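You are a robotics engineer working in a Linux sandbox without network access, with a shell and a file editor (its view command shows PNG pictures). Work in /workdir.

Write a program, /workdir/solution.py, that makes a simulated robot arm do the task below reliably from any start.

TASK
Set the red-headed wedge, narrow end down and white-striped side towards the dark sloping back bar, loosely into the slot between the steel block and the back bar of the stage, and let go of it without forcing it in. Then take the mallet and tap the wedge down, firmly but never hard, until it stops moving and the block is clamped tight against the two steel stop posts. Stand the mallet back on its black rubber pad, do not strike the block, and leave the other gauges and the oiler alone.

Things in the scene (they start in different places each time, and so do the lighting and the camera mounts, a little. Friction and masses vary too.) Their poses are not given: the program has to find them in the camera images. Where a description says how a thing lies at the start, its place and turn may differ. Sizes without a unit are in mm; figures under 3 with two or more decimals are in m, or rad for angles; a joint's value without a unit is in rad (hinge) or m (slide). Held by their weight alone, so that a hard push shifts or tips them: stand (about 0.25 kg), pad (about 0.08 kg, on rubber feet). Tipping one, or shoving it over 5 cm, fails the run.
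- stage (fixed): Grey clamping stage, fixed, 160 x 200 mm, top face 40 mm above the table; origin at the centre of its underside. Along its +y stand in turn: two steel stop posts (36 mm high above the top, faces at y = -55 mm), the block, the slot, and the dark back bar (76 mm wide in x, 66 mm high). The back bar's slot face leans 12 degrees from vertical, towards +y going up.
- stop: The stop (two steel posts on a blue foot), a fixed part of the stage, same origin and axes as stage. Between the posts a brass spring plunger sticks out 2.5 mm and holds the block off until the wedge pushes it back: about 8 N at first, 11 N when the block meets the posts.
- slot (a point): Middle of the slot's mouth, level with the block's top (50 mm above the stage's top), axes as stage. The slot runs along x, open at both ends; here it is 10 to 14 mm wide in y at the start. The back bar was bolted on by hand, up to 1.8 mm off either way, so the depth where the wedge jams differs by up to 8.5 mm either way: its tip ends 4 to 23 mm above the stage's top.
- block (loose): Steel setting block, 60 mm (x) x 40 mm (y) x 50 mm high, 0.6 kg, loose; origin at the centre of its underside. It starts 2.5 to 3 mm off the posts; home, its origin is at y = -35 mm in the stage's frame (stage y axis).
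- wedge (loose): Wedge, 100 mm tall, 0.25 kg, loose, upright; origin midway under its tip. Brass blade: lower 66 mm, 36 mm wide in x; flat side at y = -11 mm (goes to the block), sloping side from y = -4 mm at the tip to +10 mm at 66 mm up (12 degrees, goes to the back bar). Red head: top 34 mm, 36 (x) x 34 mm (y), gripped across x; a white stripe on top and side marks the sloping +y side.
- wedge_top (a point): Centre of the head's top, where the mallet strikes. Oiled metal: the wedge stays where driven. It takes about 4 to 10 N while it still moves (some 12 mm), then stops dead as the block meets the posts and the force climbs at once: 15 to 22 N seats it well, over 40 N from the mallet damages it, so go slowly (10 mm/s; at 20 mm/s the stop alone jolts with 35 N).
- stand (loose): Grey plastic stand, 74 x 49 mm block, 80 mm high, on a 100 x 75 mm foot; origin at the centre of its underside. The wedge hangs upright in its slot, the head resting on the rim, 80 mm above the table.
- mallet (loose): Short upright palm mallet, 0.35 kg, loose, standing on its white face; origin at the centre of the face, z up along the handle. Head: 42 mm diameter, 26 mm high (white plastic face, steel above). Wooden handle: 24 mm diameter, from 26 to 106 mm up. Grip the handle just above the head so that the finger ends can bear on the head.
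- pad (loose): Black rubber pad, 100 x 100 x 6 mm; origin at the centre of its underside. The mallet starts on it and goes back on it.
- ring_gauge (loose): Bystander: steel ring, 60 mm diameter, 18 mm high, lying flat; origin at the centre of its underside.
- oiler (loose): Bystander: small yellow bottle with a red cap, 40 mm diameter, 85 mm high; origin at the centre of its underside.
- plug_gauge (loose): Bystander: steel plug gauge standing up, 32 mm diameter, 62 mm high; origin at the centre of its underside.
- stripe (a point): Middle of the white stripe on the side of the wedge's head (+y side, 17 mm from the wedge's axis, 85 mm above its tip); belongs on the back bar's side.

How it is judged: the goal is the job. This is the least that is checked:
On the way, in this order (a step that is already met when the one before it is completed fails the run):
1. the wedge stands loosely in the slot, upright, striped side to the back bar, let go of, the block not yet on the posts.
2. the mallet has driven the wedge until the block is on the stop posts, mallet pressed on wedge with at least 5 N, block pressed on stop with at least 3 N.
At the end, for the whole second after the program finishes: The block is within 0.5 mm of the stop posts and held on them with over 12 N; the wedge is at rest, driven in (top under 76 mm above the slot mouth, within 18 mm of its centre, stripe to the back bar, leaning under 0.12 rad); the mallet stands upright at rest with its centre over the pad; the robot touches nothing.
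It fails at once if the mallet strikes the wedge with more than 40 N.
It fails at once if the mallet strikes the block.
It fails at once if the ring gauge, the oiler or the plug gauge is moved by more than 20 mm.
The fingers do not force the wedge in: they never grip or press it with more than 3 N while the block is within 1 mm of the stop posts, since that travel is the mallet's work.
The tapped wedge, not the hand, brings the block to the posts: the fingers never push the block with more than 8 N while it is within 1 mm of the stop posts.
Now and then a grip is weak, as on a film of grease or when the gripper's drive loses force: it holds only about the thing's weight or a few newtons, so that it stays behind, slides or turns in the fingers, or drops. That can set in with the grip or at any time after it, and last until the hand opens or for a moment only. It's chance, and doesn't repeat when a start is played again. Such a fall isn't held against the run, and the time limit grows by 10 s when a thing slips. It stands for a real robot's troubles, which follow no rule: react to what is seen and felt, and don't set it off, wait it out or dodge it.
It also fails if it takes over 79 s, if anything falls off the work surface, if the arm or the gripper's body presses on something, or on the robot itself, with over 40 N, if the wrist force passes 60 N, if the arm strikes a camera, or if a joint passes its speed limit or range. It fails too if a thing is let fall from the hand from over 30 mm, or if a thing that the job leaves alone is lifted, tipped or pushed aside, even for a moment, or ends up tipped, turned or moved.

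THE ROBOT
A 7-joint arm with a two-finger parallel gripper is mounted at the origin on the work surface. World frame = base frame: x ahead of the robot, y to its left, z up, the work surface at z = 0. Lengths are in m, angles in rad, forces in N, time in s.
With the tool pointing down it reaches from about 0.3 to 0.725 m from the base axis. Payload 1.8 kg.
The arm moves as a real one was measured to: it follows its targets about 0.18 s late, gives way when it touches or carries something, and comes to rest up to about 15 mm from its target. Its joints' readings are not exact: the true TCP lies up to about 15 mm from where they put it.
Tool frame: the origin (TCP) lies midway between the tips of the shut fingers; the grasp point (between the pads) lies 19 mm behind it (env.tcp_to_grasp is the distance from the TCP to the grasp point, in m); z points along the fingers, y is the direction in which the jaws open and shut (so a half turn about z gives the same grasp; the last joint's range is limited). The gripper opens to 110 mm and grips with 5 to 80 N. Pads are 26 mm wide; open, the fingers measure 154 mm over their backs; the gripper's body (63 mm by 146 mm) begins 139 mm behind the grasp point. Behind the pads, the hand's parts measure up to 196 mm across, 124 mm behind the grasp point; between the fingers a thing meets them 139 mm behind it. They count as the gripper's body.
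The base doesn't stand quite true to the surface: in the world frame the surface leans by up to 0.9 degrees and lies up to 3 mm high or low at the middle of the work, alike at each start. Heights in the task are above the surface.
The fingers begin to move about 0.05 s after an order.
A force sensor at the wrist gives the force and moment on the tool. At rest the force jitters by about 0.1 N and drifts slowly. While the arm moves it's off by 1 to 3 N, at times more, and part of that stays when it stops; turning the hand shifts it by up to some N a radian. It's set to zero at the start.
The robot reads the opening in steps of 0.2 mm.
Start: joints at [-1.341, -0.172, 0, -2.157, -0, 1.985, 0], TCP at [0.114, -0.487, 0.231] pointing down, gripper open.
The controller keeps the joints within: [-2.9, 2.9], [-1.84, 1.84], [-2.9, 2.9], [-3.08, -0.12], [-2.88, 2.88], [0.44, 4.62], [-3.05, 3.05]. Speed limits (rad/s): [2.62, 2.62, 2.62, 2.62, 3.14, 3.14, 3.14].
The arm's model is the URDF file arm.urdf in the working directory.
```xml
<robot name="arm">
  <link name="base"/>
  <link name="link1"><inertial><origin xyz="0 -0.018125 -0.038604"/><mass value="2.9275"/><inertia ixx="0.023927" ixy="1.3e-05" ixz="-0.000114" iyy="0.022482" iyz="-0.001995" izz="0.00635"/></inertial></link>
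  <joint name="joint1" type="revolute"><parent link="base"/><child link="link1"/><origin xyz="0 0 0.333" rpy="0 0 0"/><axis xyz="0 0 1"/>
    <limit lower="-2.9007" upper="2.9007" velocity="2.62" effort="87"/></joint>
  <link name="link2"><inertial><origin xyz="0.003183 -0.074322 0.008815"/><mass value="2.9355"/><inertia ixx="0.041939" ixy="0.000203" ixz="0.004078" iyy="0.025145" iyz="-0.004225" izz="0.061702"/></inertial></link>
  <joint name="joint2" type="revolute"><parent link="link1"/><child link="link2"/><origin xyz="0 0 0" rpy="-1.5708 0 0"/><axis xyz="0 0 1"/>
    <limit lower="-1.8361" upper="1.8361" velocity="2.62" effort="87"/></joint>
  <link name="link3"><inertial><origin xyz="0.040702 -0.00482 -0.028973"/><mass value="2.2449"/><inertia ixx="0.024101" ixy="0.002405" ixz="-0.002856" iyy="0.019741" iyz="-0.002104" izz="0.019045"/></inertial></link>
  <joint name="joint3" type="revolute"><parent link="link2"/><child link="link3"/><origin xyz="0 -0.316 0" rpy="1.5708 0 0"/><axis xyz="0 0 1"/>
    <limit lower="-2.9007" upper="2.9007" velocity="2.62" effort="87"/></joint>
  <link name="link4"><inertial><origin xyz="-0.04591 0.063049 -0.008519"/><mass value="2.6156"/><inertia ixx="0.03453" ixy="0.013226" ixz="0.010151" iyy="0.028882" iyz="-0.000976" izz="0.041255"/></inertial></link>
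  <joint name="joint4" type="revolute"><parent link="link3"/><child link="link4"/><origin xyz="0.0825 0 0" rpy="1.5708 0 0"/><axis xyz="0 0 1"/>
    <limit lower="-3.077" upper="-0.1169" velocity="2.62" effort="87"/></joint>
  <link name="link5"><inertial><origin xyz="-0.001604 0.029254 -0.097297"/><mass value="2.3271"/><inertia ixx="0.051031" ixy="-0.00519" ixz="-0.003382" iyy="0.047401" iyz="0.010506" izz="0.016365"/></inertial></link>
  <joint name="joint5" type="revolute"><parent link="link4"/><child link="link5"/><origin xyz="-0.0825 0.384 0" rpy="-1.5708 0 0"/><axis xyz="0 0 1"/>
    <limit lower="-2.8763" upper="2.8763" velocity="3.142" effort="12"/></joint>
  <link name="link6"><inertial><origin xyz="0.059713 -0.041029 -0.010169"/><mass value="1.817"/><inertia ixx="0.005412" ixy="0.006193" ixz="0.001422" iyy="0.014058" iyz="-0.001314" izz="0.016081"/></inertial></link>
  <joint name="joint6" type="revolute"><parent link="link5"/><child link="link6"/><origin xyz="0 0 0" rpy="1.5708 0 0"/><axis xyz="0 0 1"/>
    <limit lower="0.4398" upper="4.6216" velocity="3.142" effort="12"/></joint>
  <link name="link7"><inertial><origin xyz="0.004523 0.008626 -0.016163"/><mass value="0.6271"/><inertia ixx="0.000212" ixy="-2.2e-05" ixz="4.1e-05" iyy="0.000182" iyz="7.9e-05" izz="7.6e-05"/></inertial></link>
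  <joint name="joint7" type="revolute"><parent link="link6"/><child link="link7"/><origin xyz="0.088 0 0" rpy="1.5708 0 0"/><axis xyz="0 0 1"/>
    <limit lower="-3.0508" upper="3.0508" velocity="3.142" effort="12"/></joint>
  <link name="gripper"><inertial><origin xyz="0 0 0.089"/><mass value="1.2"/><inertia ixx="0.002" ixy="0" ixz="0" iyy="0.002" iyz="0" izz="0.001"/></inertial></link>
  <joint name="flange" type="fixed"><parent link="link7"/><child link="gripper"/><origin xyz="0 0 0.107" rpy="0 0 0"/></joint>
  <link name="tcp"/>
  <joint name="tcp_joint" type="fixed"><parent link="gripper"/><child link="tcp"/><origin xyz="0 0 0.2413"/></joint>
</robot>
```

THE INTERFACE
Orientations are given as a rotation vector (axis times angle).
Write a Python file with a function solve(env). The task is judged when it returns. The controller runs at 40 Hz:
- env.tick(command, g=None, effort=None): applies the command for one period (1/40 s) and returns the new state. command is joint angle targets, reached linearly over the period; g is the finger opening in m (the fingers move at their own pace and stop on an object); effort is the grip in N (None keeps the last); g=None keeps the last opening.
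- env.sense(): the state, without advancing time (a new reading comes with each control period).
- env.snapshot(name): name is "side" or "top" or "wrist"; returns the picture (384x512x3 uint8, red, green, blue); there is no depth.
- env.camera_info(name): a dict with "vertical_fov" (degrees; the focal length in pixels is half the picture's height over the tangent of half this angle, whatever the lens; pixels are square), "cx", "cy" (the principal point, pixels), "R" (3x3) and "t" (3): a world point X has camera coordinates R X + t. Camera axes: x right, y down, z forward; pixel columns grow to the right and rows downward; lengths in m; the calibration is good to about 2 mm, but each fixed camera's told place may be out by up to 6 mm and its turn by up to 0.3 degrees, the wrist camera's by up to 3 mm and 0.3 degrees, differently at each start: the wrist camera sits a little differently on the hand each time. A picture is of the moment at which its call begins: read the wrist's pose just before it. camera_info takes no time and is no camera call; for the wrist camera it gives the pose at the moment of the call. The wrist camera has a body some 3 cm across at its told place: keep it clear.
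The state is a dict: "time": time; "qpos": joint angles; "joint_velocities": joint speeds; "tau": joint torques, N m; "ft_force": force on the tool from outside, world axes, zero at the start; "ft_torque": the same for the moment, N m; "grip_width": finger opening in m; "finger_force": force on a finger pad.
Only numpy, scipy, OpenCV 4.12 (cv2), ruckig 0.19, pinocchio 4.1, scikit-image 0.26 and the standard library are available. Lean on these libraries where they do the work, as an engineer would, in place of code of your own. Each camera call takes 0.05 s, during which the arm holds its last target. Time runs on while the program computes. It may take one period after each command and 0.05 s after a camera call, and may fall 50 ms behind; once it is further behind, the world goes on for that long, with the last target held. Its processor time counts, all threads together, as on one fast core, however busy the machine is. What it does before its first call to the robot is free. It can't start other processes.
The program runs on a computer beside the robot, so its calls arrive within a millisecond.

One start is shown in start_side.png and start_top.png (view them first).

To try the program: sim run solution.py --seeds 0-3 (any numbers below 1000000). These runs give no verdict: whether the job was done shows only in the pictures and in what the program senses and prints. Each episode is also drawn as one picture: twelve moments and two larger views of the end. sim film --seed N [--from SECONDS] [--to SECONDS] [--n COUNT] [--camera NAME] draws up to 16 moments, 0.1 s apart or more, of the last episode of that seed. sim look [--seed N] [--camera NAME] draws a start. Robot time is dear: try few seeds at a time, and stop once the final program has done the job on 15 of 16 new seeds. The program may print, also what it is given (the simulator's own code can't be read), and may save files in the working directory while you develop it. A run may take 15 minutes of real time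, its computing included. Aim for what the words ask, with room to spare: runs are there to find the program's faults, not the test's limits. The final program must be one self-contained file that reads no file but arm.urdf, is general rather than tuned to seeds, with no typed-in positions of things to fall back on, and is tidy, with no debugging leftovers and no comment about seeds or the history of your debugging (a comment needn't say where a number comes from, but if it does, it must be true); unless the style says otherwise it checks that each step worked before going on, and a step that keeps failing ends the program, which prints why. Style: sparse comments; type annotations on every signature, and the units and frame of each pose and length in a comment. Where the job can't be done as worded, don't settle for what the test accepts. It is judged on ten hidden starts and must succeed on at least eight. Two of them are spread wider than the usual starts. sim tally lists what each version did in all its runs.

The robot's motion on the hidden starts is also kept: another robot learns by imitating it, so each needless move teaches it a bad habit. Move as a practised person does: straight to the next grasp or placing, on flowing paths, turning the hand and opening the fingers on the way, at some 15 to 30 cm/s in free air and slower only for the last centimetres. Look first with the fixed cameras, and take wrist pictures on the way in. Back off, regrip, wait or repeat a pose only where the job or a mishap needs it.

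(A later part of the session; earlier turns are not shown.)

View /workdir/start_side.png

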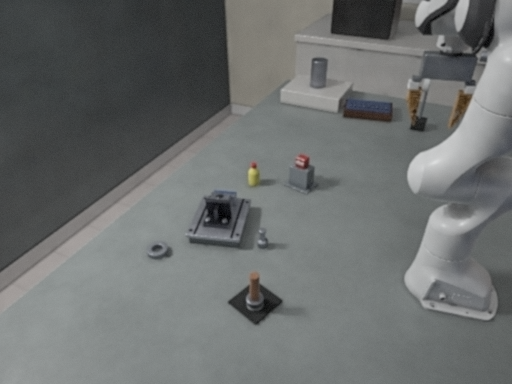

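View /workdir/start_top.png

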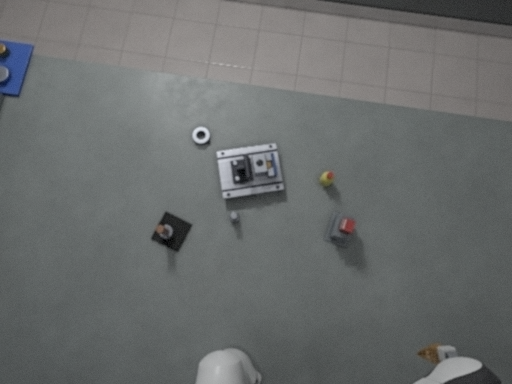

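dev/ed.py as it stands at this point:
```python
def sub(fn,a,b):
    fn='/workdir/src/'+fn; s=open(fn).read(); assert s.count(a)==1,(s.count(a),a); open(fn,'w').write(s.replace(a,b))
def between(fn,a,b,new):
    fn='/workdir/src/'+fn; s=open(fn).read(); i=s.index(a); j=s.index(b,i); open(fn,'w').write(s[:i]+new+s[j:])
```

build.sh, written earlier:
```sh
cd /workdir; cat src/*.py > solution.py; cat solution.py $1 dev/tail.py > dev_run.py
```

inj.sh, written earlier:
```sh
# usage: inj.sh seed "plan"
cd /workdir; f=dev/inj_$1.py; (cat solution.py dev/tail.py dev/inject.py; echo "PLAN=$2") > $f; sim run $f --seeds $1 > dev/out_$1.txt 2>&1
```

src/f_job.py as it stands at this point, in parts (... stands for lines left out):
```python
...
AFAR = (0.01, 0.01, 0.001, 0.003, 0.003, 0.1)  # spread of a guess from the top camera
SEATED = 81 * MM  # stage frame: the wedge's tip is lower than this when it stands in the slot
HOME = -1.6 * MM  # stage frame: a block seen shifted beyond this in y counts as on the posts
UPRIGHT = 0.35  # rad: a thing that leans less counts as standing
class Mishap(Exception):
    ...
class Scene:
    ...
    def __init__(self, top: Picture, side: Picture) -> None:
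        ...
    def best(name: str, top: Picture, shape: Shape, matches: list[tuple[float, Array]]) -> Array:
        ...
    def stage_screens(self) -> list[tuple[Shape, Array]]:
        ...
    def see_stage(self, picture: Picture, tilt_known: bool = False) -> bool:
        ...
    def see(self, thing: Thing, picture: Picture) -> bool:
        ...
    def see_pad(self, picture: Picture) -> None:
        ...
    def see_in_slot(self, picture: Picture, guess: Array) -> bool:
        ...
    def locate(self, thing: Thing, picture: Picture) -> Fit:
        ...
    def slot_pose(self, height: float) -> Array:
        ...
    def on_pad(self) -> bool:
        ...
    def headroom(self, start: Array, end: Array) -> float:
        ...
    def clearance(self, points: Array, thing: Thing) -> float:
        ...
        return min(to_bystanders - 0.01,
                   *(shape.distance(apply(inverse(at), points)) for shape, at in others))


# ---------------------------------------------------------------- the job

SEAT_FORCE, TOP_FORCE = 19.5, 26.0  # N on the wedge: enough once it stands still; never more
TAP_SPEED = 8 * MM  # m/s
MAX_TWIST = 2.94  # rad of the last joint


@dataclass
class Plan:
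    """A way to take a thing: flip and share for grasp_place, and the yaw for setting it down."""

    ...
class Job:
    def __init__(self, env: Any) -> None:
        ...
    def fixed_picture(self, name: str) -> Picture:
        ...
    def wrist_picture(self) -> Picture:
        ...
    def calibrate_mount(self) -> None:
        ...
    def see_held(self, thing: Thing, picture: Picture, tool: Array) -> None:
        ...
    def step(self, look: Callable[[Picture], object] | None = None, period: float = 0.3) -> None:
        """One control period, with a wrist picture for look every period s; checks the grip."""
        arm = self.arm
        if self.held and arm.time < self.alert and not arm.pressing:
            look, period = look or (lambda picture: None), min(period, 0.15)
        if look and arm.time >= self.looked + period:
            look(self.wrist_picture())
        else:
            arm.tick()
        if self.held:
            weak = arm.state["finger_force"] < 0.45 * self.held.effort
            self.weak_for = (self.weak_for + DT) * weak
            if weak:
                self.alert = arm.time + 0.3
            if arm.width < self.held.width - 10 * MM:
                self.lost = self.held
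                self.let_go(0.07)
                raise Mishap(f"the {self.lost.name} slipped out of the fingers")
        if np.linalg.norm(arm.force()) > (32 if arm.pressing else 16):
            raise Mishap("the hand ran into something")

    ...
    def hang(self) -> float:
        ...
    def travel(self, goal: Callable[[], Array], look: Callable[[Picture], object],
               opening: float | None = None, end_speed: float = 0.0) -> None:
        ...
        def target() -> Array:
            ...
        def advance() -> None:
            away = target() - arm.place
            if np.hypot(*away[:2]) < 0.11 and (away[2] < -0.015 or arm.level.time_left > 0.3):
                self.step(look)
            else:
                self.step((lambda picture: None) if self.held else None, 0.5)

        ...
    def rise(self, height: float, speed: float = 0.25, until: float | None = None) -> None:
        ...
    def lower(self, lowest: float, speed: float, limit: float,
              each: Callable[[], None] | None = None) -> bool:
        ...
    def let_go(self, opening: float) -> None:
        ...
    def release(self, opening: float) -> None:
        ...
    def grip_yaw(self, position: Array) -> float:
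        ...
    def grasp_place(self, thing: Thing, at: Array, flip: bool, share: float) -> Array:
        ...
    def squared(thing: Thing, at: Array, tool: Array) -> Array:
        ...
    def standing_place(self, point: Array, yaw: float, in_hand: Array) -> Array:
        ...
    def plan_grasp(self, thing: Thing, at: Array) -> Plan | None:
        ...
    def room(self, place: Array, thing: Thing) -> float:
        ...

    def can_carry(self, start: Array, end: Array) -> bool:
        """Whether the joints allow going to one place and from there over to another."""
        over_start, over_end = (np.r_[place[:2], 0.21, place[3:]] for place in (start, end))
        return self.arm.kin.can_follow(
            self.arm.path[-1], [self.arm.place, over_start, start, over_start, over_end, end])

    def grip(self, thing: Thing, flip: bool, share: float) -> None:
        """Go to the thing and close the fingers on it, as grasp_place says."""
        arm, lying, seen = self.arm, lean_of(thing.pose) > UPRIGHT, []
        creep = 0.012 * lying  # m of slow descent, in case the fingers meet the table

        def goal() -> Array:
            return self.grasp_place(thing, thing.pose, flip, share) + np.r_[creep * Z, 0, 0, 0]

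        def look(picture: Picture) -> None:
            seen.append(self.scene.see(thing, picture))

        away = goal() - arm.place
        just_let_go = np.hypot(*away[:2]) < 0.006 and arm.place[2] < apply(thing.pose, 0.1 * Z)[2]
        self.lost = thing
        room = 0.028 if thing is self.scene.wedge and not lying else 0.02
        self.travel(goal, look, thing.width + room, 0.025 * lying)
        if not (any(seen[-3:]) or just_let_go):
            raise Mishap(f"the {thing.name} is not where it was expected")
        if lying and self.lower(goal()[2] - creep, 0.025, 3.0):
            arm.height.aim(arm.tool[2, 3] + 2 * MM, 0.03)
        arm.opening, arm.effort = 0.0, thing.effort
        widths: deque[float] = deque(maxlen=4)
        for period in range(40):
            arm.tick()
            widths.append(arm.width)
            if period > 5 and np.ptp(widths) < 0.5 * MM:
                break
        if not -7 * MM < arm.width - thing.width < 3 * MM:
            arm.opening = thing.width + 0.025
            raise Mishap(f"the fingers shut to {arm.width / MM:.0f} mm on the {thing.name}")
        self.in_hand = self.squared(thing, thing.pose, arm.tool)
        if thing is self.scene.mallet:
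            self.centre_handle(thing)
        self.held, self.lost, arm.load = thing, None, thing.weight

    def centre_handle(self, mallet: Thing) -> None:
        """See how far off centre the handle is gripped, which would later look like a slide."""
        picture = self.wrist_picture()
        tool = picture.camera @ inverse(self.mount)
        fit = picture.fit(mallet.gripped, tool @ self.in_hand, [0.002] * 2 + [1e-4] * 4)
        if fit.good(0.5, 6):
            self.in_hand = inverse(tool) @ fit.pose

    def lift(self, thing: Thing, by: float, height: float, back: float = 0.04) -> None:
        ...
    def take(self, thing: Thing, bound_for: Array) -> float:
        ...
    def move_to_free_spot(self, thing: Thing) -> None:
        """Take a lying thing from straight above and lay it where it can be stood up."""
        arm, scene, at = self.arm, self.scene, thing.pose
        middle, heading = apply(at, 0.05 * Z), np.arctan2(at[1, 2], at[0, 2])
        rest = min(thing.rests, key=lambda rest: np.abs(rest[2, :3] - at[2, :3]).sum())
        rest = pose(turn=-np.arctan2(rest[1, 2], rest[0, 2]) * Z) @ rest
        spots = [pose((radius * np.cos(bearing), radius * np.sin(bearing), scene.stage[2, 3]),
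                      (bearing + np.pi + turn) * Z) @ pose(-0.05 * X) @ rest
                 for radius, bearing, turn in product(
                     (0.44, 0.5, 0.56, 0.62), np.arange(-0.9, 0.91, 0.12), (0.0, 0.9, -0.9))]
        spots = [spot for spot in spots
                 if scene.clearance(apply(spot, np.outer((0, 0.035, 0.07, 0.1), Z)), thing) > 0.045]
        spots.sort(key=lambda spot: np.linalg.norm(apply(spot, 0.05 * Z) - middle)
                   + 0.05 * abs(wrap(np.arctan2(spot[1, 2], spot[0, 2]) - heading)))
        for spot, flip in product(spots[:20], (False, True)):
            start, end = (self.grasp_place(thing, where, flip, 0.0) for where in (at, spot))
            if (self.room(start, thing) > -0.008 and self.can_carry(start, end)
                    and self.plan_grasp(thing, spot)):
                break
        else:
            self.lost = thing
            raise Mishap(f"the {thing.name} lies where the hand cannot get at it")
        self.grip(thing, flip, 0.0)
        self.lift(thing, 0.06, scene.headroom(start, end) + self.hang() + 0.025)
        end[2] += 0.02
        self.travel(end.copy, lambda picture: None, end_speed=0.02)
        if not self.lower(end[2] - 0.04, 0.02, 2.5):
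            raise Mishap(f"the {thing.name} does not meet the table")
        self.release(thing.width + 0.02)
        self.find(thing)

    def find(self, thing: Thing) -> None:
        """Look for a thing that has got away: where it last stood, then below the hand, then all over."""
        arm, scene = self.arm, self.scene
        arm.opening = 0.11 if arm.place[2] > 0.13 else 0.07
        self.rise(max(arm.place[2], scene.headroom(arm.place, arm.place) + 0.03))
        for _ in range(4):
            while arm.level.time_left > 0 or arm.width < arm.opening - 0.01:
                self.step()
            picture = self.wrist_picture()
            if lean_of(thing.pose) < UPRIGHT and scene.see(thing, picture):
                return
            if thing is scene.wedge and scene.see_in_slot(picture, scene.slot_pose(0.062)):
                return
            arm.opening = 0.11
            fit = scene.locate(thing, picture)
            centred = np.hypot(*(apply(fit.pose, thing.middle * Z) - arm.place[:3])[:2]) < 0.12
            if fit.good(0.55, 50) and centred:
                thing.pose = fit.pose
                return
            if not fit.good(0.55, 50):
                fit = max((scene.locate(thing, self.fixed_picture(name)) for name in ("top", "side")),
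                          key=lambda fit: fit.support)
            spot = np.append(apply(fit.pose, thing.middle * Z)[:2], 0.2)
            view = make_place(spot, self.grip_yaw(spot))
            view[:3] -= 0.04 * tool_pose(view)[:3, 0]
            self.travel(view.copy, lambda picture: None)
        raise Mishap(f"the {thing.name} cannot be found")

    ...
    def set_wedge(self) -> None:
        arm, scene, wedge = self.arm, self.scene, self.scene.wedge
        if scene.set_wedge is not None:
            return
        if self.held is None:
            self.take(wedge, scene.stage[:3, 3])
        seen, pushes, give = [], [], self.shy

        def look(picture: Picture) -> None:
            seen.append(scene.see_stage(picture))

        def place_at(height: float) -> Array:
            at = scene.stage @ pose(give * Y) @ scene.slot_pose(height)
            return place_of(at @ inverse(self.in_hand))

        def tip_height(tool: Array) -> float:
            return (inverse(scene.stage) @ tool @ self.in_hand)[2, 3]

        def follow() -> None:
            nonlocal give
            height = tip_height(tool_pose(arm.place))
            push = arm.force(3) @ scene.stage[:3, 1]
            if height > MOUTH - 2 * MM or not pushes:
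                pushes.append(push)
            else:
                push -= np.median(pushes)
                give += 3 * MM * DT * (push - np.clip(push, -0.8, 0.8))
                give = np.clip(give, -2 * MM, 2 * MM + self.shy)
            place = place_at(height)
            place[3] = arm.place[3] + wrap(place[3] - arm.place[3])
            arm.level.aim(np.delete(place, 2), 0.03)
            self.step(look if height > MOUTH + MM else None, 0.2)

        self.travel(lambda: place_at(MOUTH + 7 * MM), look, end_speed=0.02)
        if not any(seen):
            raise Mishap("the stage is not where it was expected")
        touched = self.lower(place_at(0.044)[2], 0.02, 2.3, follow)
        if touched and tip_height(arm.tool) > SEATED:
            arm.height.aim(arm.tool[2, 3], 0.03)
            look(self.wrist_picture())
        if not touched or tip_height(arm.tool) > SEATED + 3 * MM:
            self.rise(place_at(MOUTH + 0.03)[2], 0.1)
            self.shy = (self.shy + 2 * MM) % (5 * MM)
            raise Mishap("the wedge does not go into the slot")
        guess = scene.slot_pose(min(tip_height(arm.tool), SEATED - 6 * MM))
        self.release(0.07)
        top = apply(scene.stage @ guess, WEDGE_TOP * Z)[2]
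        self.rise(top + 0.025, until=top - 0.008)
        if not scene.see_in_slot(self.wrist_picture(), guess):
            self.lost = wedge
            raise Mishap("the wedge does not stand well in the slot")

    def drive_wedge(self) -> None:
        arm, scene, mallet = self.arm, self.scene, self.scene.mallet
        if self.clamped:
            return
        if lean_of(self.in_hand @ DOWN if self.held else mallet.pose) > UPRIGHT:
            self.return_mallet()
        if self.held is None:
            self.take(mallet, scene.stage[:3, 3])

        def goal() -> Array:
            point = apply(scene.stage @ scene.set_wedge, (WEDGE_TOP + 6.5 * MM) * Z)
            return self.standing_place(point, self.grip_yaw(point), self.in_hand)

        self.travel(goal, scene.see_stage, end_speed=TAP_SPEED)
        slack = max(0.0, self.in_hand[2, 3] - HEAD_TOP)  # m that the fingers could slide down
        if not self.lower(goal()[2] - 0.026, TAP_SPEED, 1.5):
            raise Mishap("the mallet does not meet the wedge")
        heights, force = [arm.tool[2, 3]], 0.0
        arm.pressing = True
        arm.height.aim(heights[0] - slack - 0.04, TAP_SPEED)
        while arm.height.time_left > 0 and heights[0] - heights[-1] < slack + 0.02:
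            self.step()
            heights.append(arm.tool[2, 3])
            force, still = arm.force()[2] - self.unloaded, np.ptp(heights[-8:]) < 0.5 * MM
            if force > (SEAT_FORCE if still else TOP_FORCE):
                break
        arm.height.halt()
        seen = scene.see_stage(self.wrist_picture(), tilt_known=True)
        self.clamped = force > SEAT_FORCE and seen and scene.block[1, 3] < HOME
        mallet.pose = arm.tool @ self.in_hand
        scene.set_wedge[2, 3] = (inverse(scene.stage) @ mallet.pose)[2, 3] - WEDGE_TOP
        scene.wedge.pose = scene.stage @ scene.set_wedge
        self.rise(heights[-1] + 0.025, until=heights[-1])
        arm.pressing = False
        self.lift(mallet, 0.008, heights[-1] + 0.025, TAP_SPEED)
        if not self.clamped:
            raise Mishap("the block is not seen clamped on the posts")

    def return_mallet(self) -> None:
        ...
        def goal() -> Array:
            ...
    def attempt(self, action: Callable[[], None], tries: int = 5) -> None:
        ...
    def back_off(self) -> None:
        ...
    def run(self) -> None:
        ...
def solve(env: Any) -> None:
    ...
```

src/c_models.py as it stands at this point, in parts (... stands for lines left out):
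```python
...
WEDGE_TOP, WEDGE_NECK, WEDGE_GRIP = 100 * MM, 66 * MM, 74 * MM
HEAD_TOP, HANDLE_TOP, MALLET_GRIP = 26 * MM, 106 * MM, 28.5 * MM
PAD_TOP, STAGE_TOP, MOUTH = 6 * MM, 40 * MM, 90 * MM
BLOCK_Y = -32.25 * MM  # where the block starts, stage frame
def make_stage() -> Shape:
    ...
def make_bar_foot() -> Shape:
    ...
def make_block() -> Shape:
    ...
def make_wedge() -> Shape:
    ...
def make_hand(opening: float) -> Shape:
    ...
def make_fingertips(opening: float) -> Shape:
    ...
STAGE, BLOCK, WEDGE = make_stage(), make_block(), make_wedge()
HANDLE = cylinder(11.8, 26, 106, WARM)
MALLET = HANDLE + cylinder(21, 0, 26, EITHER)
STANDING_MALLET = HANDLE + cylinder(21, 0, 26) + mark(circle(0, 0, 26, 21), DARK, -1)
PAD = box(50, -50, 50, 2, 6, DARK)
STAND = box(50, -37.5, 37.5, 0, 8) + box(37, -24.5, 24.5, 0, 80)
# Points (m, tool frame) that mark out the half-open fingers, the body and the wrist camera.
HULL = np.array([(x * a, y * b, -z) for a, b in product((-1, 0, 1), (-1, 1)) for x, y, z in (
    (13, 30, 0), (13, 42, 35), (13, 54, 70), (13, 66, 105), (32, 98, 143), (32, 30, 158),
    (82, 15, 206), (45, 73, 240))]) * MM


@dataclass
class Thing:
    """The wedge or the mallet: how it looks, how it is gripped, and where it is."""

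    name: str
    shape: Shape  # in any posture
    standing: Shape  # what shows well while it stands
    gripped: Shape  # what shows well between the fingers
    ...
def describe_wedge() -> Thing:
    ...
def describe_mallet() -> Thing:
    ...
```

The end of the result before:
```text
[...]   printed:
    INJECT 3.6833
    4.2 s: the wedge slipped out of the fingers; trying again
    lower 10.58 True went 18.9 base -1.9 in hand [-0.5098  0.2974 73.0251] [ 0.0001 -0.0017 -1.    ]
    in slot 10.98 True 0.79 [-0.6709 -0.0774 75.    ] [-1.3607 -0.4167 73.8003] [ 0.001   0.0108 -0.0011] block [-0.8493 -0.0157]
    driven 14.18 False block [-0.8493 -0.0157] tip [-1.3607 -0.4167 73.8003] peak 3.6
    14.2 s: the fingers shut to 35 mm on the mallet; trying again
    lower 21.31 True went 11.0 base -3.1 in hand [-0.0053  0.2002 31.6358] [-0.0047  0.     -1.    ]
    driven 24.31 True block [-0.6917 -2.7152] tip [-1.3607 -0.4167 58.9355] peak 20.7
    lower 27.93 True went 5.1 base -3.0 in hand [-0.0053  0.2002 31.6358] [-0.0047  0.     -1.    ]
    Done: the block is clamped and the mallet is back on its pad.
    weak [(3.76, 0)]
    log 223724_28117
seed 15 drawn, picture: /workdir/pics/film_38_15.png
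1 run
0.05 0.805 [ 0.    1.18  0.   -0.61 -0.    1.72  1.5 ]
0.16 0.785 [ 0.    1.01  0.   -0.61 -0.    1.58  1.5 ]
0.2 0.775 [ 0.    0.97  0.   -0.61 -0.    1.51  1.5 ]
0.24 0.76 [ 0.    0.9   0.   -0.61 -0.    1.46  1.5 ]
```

```bash
cd /workdir && python dev/show.py 223724_28117 11 17.5 v
```

View /workdir/pics/a.png

View /workdir/pics/b.png

```text
12.63 n972 0.71/76 [469.6016 383.8359   6.3099] [ 0.0016 -0.0031 -0.0005]
12.63 n196 0.80/39 [458.7578 399.4146  -0.984 ] [-0.002   0.0002  0.3473]
12.98 n972 0.80/90 [470.0931 383.9232   5.5423] [ 0.0023 -0.0032 -0.0005]
12.98 n196 0.93/71 [458.9018 398.1325   0.0482] [-0.0015 -0.0008  0.3498]
13.31 n972 0.86/96 [469.7087 381.887    3.234 ] [ 0.001  -0.0059 -0.0005]
13.31 n196 0.98/80 [458.4717 395.3404   0.2511] [ 0.0011 -0.0004  0.3529]
13.63 n972 0.83/92 [468.7188 381.9752   3.3146] [ 0.0008 -0.0065 -0.0005]
13.63 n196 0.99/75 [457.4966 395.1642  -0.1789] [ 0.0004 -0.0006  0.354 ]
15.23 n972 0.80/89 [469.7618 381.9307   5.5403] [ 0.0025 -0.0062 -0.0005]
15.23 n196 0.98/89 [458.5509 395.3554   2.2966] [ 0.0005 -0.001   0.353 ]
15.56 n972 0.86/95 [469.7021 381.8192   4.4944] [ 0.0038 -0.006  -0.0005]
15.56 n196 0.99/82 [458.4399 395.2781   0.8556] [ 0.0004 -0.0012  0.3525]
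15.88 n972 0.85/94 [468.7836 382.0035   3.8684] [ 0.0031 -0.0069 -0.0006]
15.88 n196 0.96/74 [457.5788 395.2363  -0.1724] [ 0.0008 -0.0009  0.3535]
16.53 n36 0.73/8 [470.2548 382.4903   3.1981] [-0.0012 -0.0017 -0.321 ]
```

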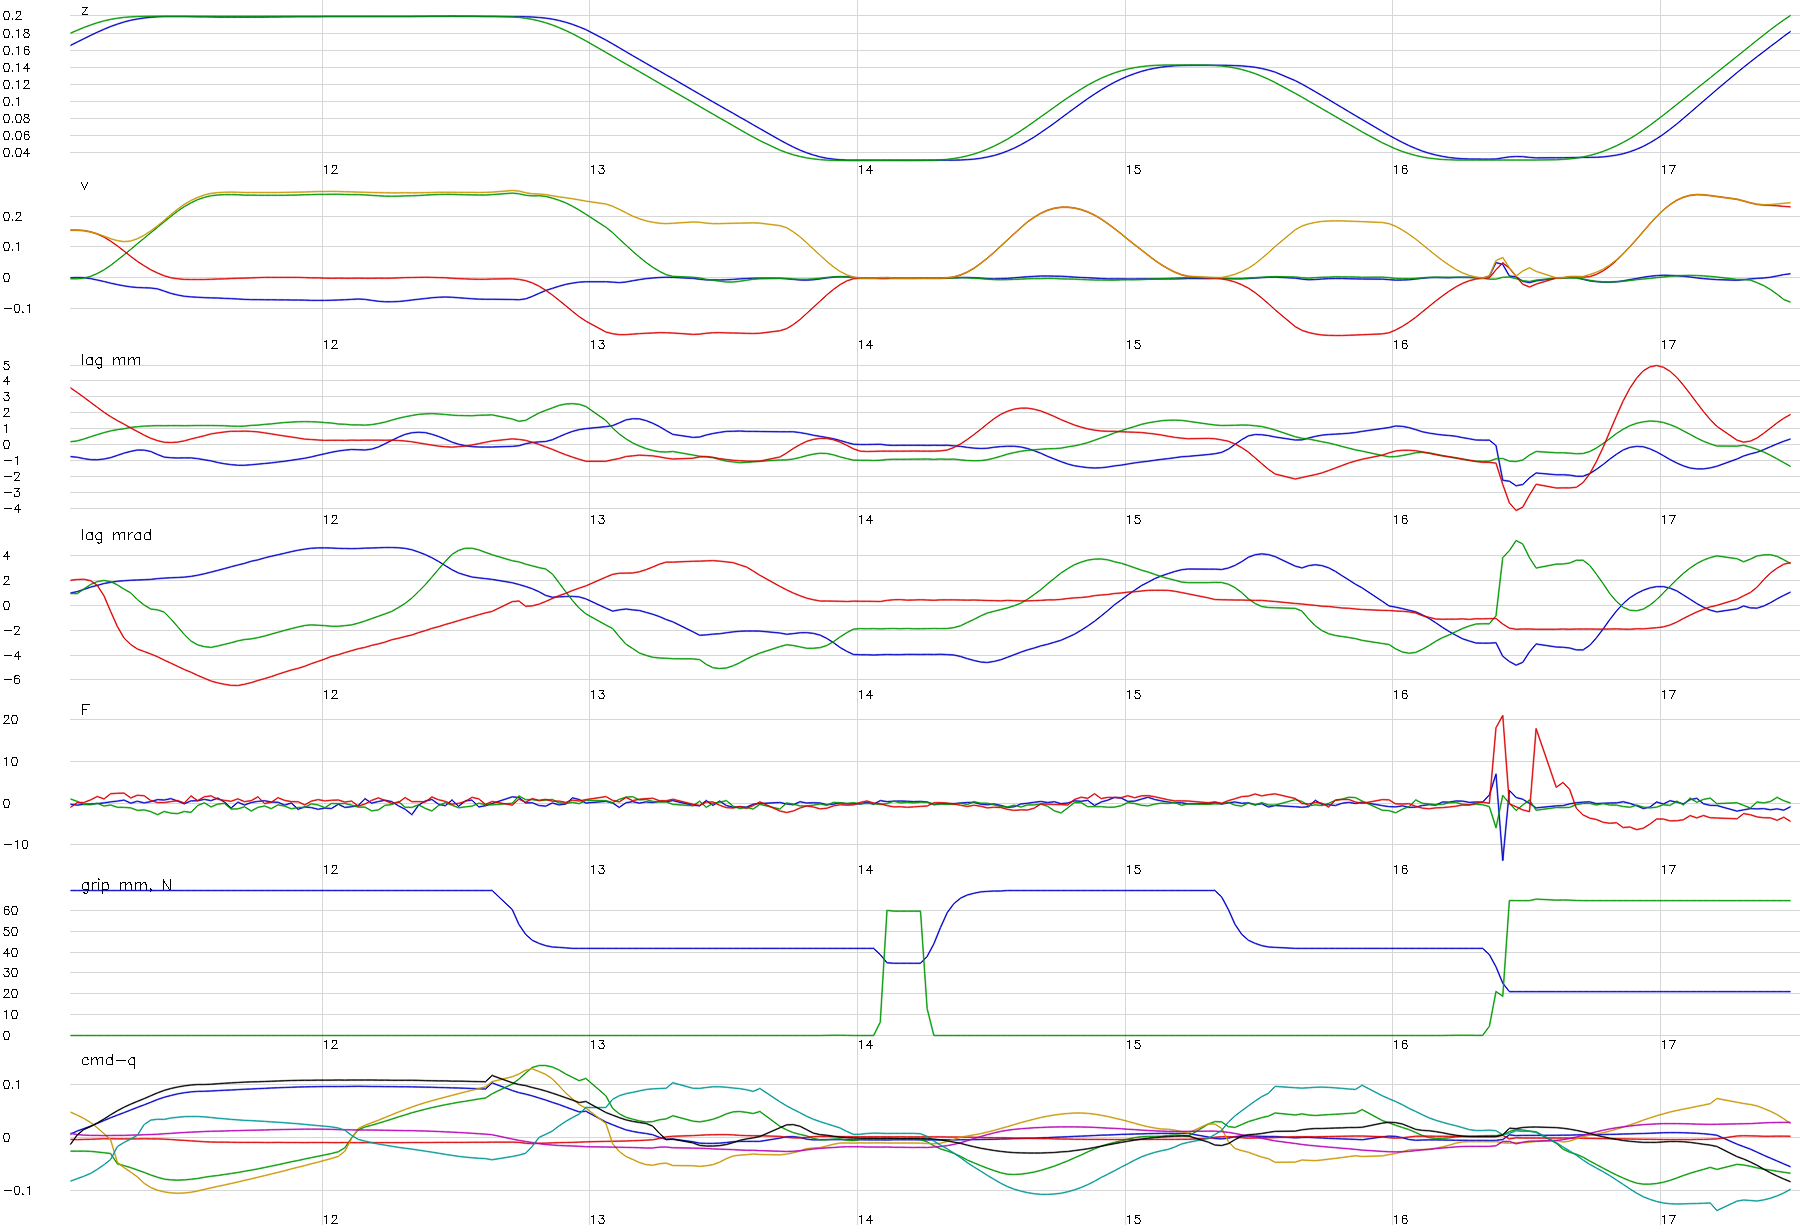

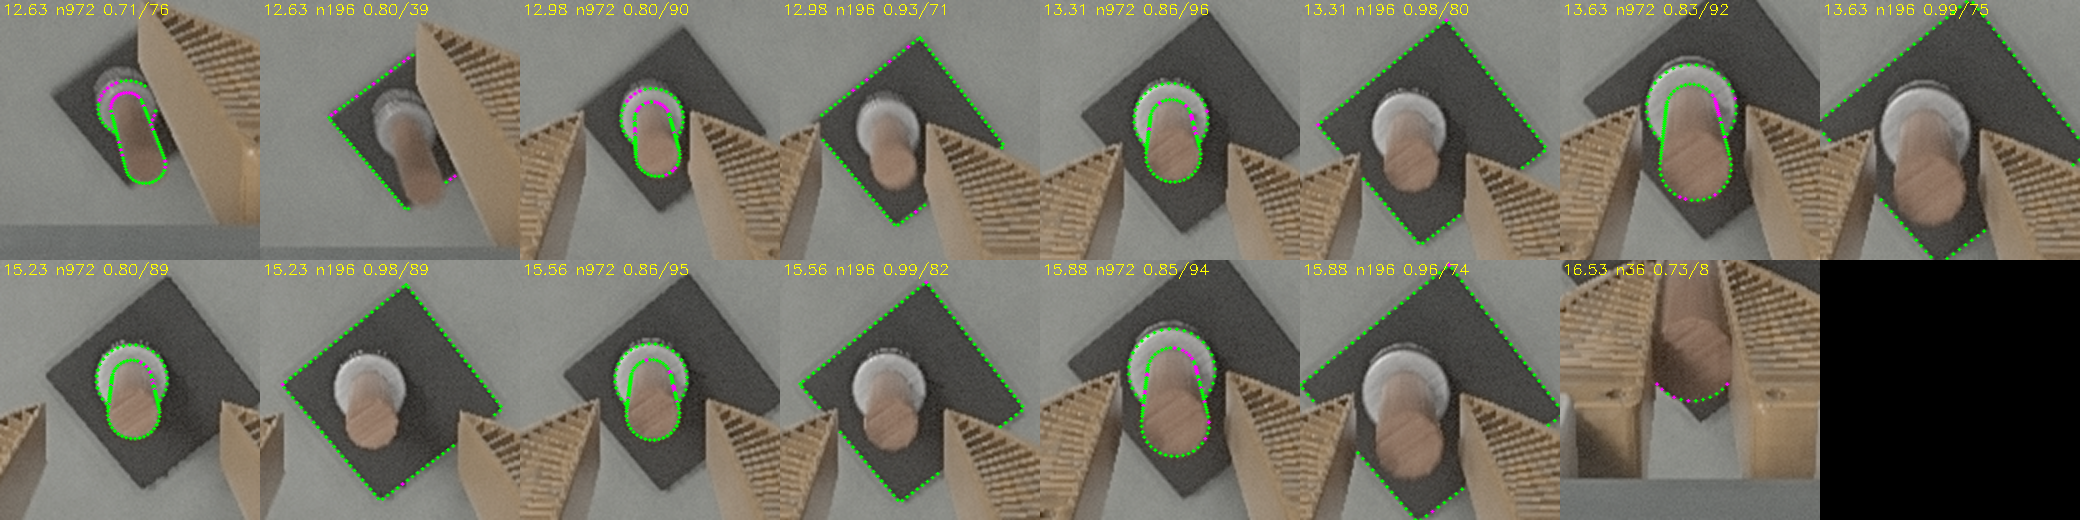

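```bash
cd /workdir && python dev/show.py 223719_28120 11 18.5 v; cp pics/a.png pics/c.png; python dev/show.py 223709_28118 5.5 9.5 v
```

View /workdir/pics/c.png

View /workdir/pics/b.png

```text
11.39 n972 0.58/65 [ 401.3233 -395.8357   12.1455] [ 0.001  -0.0087  0.0002]
11.39 n196 0.84/79 [ 390.5164 -385.5362    4.0102] [0.0005 0.0012 1.2489]
11.72 n972 0.43/48 [ 400.4213 -396.7804   16.7101] [-0.      0.0069  0.0002]
12.04 n972 0.78/87 [ 401.0026 -394.4054    9.6408] [-0.0169  0.0082  0.0002]
12.04 n196 1.00/77 [ 391.2813 -384.404     2.5495] [-0.0013  0.0021  1.2528]
12.89 n36 0.55/6 [ 400.5672 -392.2141    8.6855] [ 0.0022 -0.0034  0.3419]
15.12 n344 0.68/133 [716.0906 -26.6572  -0.0633] [-0.0011 -0.0009  0.3409]
15.12 n44 0.65/20 [715.3158 -26.8808  -0.0632] [-0.0011 -0.0009  0.3416]
15.44 n344 0.67/145 [716.3742 -26.8258   3.6748] [-0.0098 -0.0053  0.3407]
15.44 n44 0.54/15 [716.3354 -27.687    3.6815] [-0.0098 -0.0053  0.3412]
5.81 n354 0.73/61 [429.5781 210.9602 135.8231] [ 0.0213 -0.0034 -0.2823]
6.18 n354 0.62/52 [468.7238 116.7893 136.1879] [ 0.0213 -0.0028 -0.1266]
6.18 n344 0.92/88 [525.8382  -2.8149   0.586 ] [-0.002   0.0012  0.0837]
6.51 n354 0.61/51 [502.2944  39.2249 135.5698] [ 0.0173 -0.      0.0077]
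6.51 n344 0.88/179 [525.2689  -4.4707   0.7769] [-0.0141  0.0059  0.0861]
6.51 n44 0.00/0 [525.2689  -4.4707   0.7769] [-0.0141  0.0059  0.0861]
6.83 n354 0.64/54 [522.9302   0.2278 125.0597] [-0.0105  0.0077  0.0863]
6.83 n344 0.97/176 [524.9165  -4.2323  -1.333 ] [-0.0028 -0.001   0.086 ]
6.83 n44 0.00/0 [524.9165  -4.2323  -1.333 ] [-0.0028 -0.001   0.086 ]
7.16 n354 0.67/56 [524.8478  -4.681   98.8287] [-0.0127  0.0035  0.087 ]
7.16 n344 0.88/191 [524.7541  -4.1566   0.167 ] [-0.0069 -0.0029  0.0866]
7.16 n44 0.00/0 [524.7541  -4.1566   0.167 ] [-0.0069 -0.0029  0.0866]
7.38 n354 0.67/56 [524.5572  -4.7962  95.042 ] [-0.0155 -0.0005  0.0864]
7.38 n344 0.94/204 [524.7212  -4.1467   0.1512] [-0.0073 -0.0038  0.0864]
7.38 n44 0.00/0 [524.7212  -4.1467   0.1512] [-0.0073 -0.0038  0.0864]
9.36 n344 0.88/233 [524.4229  -4.3116   0.9812] [-0.0138 -0.002   0.0864]
9.36 n44 0.00/0 [524.4229  -4.3116   0.9812] [-0.0138 -0.002   0.0864]
9.36 n354 0.72/75 [524.9878  -5.7358  61.7123] [-0.009  -0.0005  0.0897]
```

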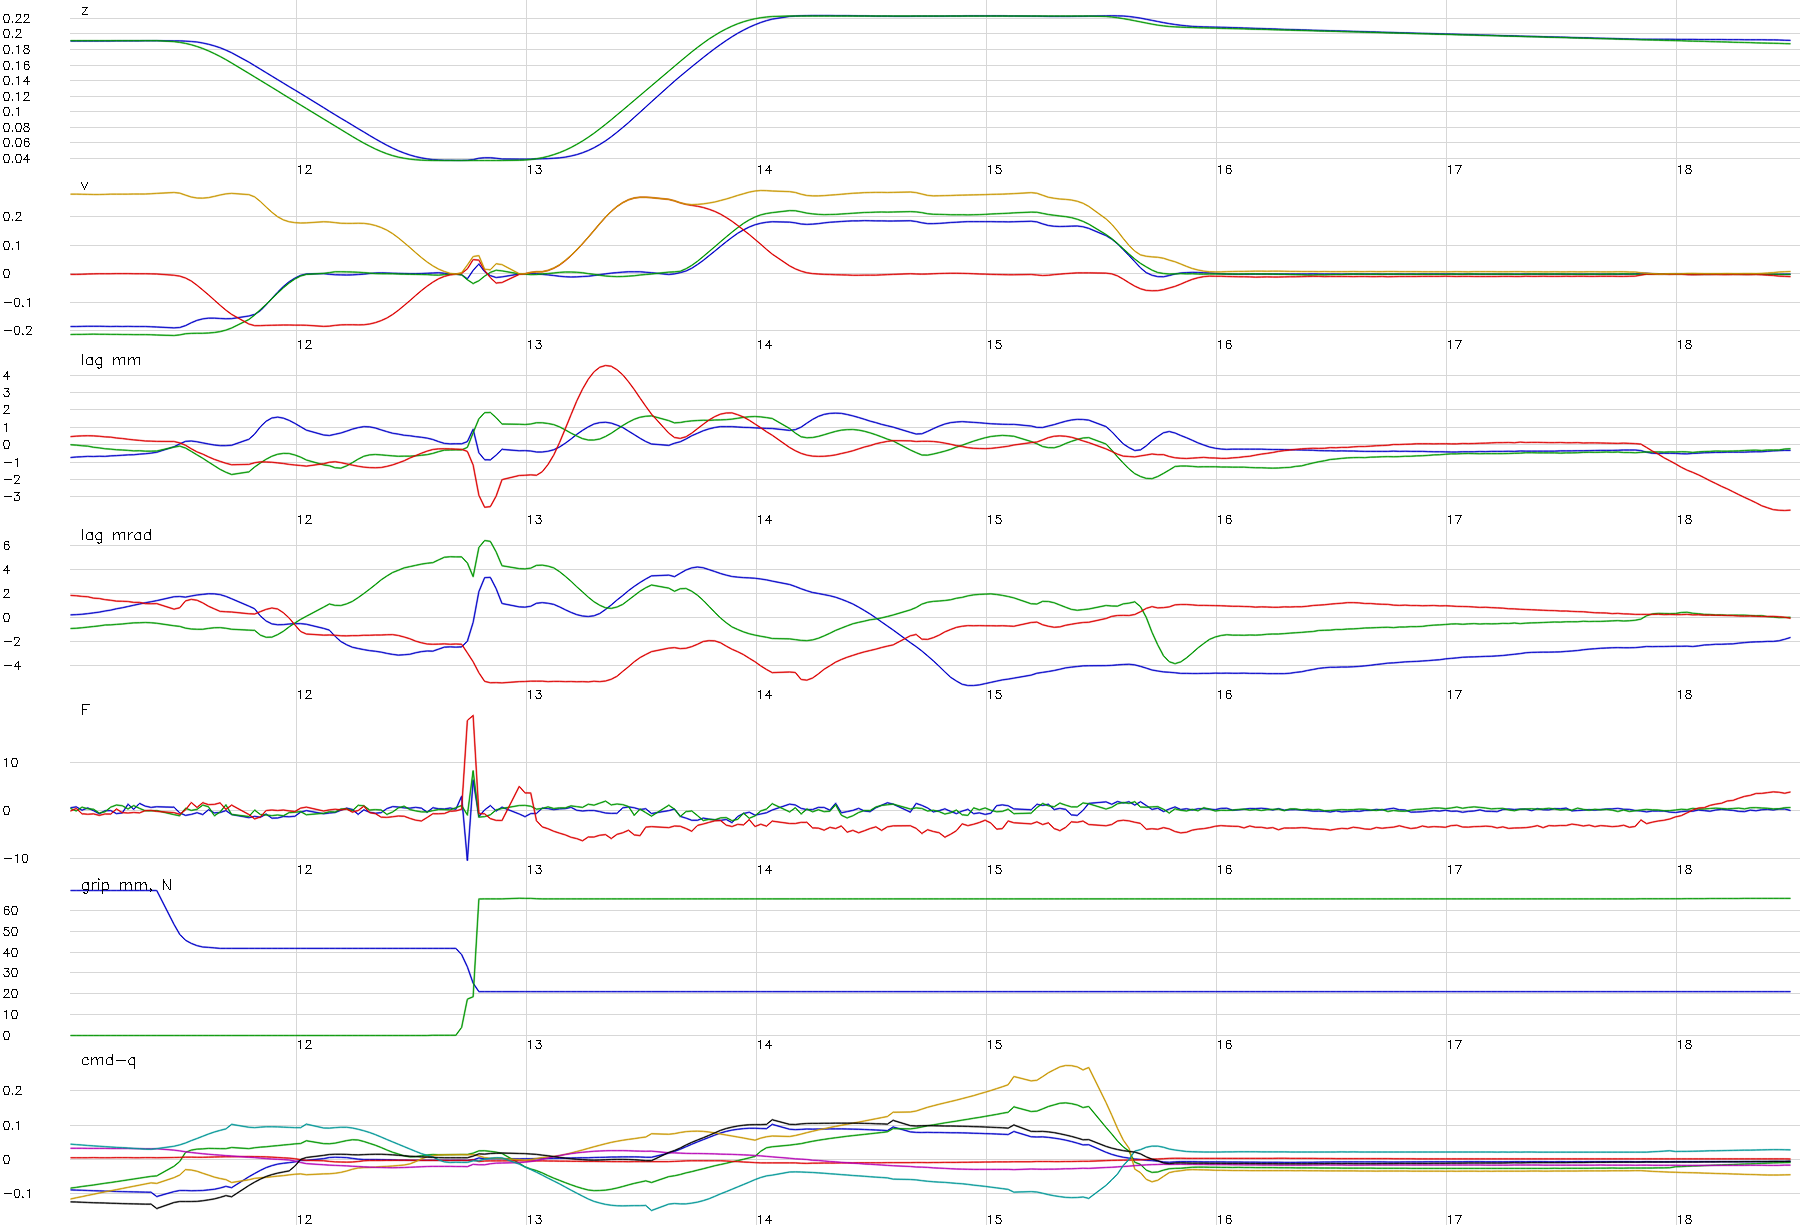

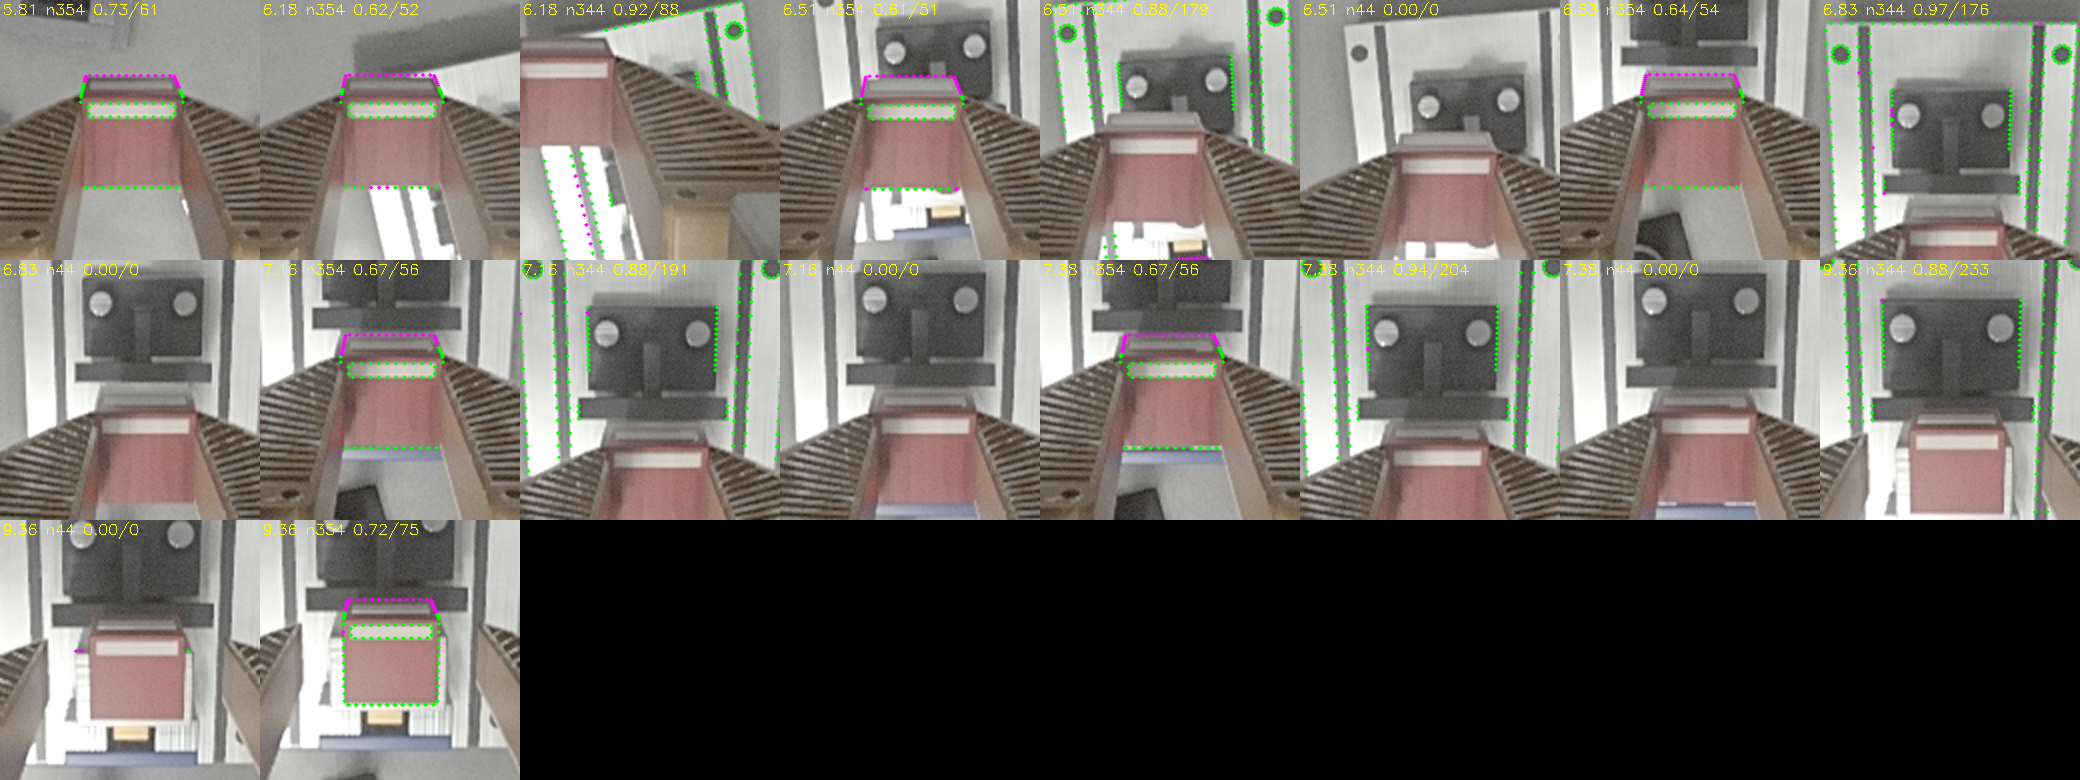

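```bash
cd /workdir/dev && python - <<'E'
from ed import *
f='f_job.py'
between(f,'    def grip(self, thing','        arm.opening, arm.effort = 0.0','''    def grip(self, thing: Thing, flip: bool, share: float) -> None:
        """Go to the thing and close the fingers on it, as grasp_place says."""
        arm, lying, seen = self.arm, lean_of(thing.pose) > UPRIGHT, []
        away = self.grasp_place(thing, thing.pose, flip, share) - arm.place
        just_let_go = np.hypot(*away[:2]) < 0.006 and arm.place[2] < apply(thing.pose, 0.1 * Z)[2]
        onto_head = thing is self.scene.mallet and not (lying or just_let_go)
        creep = 0.012 * lying + 0.0075 * onto_head  # m of slow descent before the fingers may touch

        def goal() -> Array:
            return self.grasp_place(thing, thing.pose, flip, share) + np.r_[creep * Z, 0, 0, 0]

        def look(picture: Picture) -> None:
            seen.append(self.scene.see(thing, picture))

        self.lost = thing
        room = 0.028 if thing is self.scene.wedge and not lying else 0.02
        self.travel(goal, look, thing.width + room, FEEL if creep else 0.0)
        if not (any(seen[-3:]) or just_let_go):
            raise Mishap(f"the {thing.name} is not where it was expected")
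        if onto_head:
            self.feel_head(thing)
        elif lying and self.lower(goal()[2] - creep, FEEL, 3.0):
            arm.height.aim(arm.tool[2, 3] + 2 * MM, 0.03)
''')
sub(f,'''    def centre_handle(self''','''    def feel_head(self, mallet: Thing) -> None:
        """Sink along the handle until the finger ends rest on the head, and note its height."""
        arm, head = self.arm, apply(mallet.pose, HEAD_TOP * Z)[2]
        arm.opening = mallet.width + 0.011
        if not self.lower(head - 0.008, FEEL, 3.0):
            raise Mishap("the fingers do not meet the mallet's head")
        arm.height.aim(arm.tool[2, 3] + 0.5 * MM, 0.03)
        correction = pose((arm.tool[2, 3] - head) * Z)
        if self.scene.on_pad():
            self.scene.pad = correction @ self.scene.pad
        mallet.pose = correction @ mallet.pose

    def centre_handle(self''')
sub(f,'TAP_SPEED = 8 * MM  # m/s\n','TAP_SPEED, FEEL = 8 * MM, 20 * MM  # m/s: with the mallet on the wedge; for other contacts\n')
sub(f,'''        self.travel(end.copy, lambda picture: None, end_speed=0.02)
        if not self.lower(end[2] - 0.04, 0.02, 2.5):''','''        self.travel(end.copy, ignore, end_speed=FEEL)
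        if not self.lower(end[2] - 0.04, FEEL, 2.5):''')
sub(f,'look, end_speed=0.02)','look, end_speed=FEEL)')
sub(f,'place_at(0.044)[2], 0.02, 2.3','place_at(0.044)[2], FEEL, 2.3')
sub(f,'self.travel(view.copy, lambda picture: None)','self.travel(view.copy, ignore)')
sub(f,'look or (lambda picture: None)','look or ignore')
sub(f,'(lambda picture: None) if self.held','ignore if self.held')
sub(f,'''@dataclass
class Plan:''','''def ignore(picture: Picture) -> None:
    """For a wrist picture that only has to show the held thing."""


@dataclass
class Plan:''')
sub(f,'''        self.travel(goal, scene.see_stage, end_speed=TAP_SPEED)
''','''        self.travel(goal, ignore, end_speed=TAP_SPEED)
        scene.see_stage(self.wrist_picture())
''')
sub(f,'(WEDGE_TOP + 6.5 * MM)','(WEDGE_TOP + 7 * MM)')
sub('c_models.py','28.5 * MM','27.5 * MM')
E
cd .. && sh dev/build.sh && (sim run dev_run.py --seeds 60 > dev/out_60.txt 2>&1 & sh dev/inj.sh 15 "[(1,1.6,14,'open')]" & sh dev/inj.sh 24 "[(2,1.6,2,'open')]" &  sh dev/inj.sh 20 "[(2,7.3,14,'open')]" & wait); cat dev/out_60.txt dev/out_15.txt dev/out_24.txt dev/out_20.txt
```

```text
seed 60: ran (26.03 s, 0.36 s of it while the program computed)
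  peaks (forces smoothed over 0.04 s; joint_speed as a share of its limit): {'wrist_N': 17.38, 'joint_speed': 0.36}
  printed:
    lower 9.43 True went 28.6 base -2.4 in hand [-1.7094  0.2698 74.3089] [ 0.0023  0.001  -1.    ]
    in slot 9.86 True 0.9 [-1.3858 -1.0107 67.1042] [-0.2842 -0.9573 67.059 ] [ 0.0036 -0.0097  0.0033] block [-1.1688 -0.0641]
    lower 12.96 True went 4.4 base 0.0 in hand [-1.7094  0.2698 74.3089] [ 0.0023  0.001  -1.    ]
    lower 17.16 True went 5.8 base -3.5 in hand [-0.8996  0.2338 26.1691] [ 0.0012  0.     -1.    ]
    driven 20.21 True block [-1.1624 -2.5479] tip [-0.2842 -0.9573 58.7043] peak 20.9
    lower 23.63 True went 4.5 base -3.5 in hand [-0.8996  0.2338 26.1691] [ 0.0012  0.     -1.    ]
    Done: the block is clamped and the mallet is back on its pad.
    weak []
    log 223859_10467
seed 60 drawn, picture: /workdir/pics/film_42_60.png
1 run
seed 15: stopped at 20.93 s: the arm or the gripper's body pressed on something with over 40 N (gripper body/arm wrist3 on table_c0) (20.93 s, 0.94 s of it while the program computed)
  peaks (forces smoothed over 0.04 s; joint_speed as a share of its limit): {'wrist_N': 66.23, 'joint_speed': 0.53}
  printed:
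    INJECT 4.4667
    5.0 s: the wedge slipped out of the fingers; trying again
    in slot 5.37 False 0.05 [ 0.   -0.85 62.  ] [ 4.1069 -1.3535 60.7305] [-0.      0.0015 -0.0026] block [-0.7343  0.5951]
    in slot 6.92 False 0.0 [-0.7299 -0.2546 62.    ] [-0.7299 -0.2546 62.    ] [-0.  0. -0.] block [-0.7343  0.5951]
    lower 9.74 False went 11.4 base 0.0 in hand [ 0.0579  0.108  73.0929] [ 0.0021 -0.0006 -1.    ]
    lower 14.89 True went 3.4 base -1.9 in hand [69.8278  0.0779 31.3865] [-0.8641 -0.0003 -0.5033]
    15.6 s: the wedge does not go into the slot; trying again
    lower 16.44 True went 3.6 base -2.3 in hand [69.6414  0.0303 31.701 ] [-0.8627  0.0003 -0.5057]
    17.1 s: the wedge does not go into the slot; trying again
    lower 18.94 True went 22.1 base -1.7 in hand [69.7368  0.0218 31.4973] [-0.8633  0.0006 -0.5048]
    in slot 19.34 True 0.84 [-0.6952 -1.3867 75.    ] [-0.609  -0.4216 74.041 ] [ 0.0017  0.0003 -0.0006] block [-0.7423 -0.5857]
    driven 20.92 False block [-0.7423 -0.5857] tip [-0.609  -0.4216 74.041 ] peak 11.0
    weak [(4.54, 0)]
    log 223853_10466
seed 15 drawn, picture: /workdir/pics/film_40_15.png
1 run
seed 24: ran (25.85 s, 0.35 s of it while the program computed)
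  peaks (forces smoothed over 0.04 s; joint_speed as a share of its limit): {'wrist_N': 17.52, 'joint_speed': 0.29}
  printed:
    lower 9.25 True went 26.2 base -2.2 in hand [-0.9965 -0.1166 76.6038] [ 0.0067 -0.0002 -1.    ]
    in slot 9.65 True 0.81 [ 2.7703 -0.1723 69.0945] [ 3.038  -0.2986 66.2156] [-0.002   0.0004 -0.0011] block [2.6645 0.2564]
    lower 12.93 True went 7.6 base 0.0 in hand [-0.9965 -0.1166 76.6038] [ 0.0067 -0.0002 -1.    ]
    INJECT 14.55
      moved in hand 14.65 [-0.3122  0.0736 26.2355] [-0.3142  0.0496 32.2354] [-0.0016  0.     -1.    ]
      moved in hand 14.82 [-0.3142  0.0496 32.2354] [-0.3195 -0.0177 48.2353] [-0.0016  0.     -1.    ]
    lower 17.20 True went 6.0 base -3.4 in hand [-0.3195 -0.0177 48.2353] [-0.0016  0.     -1.    ]
    driven 20.10 True block [ 2.6629 -2.4549] tip [ 3.038  -0.2986 56.6881] peak 21.0
    lower 23.55 True went 6.9 base -3.4 in hand [-0.3195 -0.0177 48.2353] [-0.0016  0.     -1.    ]
    Done: the block is clamped and the mallet is back on its pad.
    weak [(14.62, 60)]
    log 223853_10462
seed 24 drawn, picture: /workdir/pics/film_41_24.png
1 run
seed 20: stopped at 37.89 s: the force at the wrist passed 60 N (37.89 s, 3.48 s of it while the program computed)
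  peaks (forces smoothed over 0.04 s; joint_speed as a share of its limit): {'wrist_N': 68.59, 'joint_speed': 1.02}
  printed:
    lower 8.50 True went 21.0 base -2.1 in hand [-0.9373  0.1558 74.8119] [ 0.0036  0.0003 -1.    ]
    in slot 8.90 True 0.83 [ 2.2328 -0.5678 75.    ] [ 2.8752 -0.4181 75.0509] [ 0.0035 -0.0014 -0.0008] block [2.2176 0.1729]
    driven 10.38 False block [2.2176 0.1729] tip [ 2.8752 -0.4181 75.0509] peak 38.3
    11.6 s: the hand ran into something; trying again
    lower 17.25 True went 8.0 base 0.2 in hand [-0.9373  0.1558 74.8119] [ 0.0036  0.0003 -1.    ]
    lower 21.30 True went 3.8 base -3.3 in hand [-0.1879 -0.0036 26.1959] [-0.0017 -0.     -1.    ]
    driven 24.48 True block [ 2.3076 -2.5368] tip [ 2.8752 -0.4181 64.3041] peak 20.9
    INJECT 24.55
      moved in hand 25.02 [-0.1879 -0.0036 26.1959] [-0.2049 -0.0349 18.196 ] [-0.0017 -0.     -1.    ]
    25.4 s: the mallet slipped out of the fingers; trying again
    30.4 s: the hand ran into something; trying again
    34.8 s: the hand ran into something; trying again
    weak [(17.55, 54)]
    log 223867_10468
seed 20 drawn, picture: /workdir/pics/film_39_20.png
1 run
```

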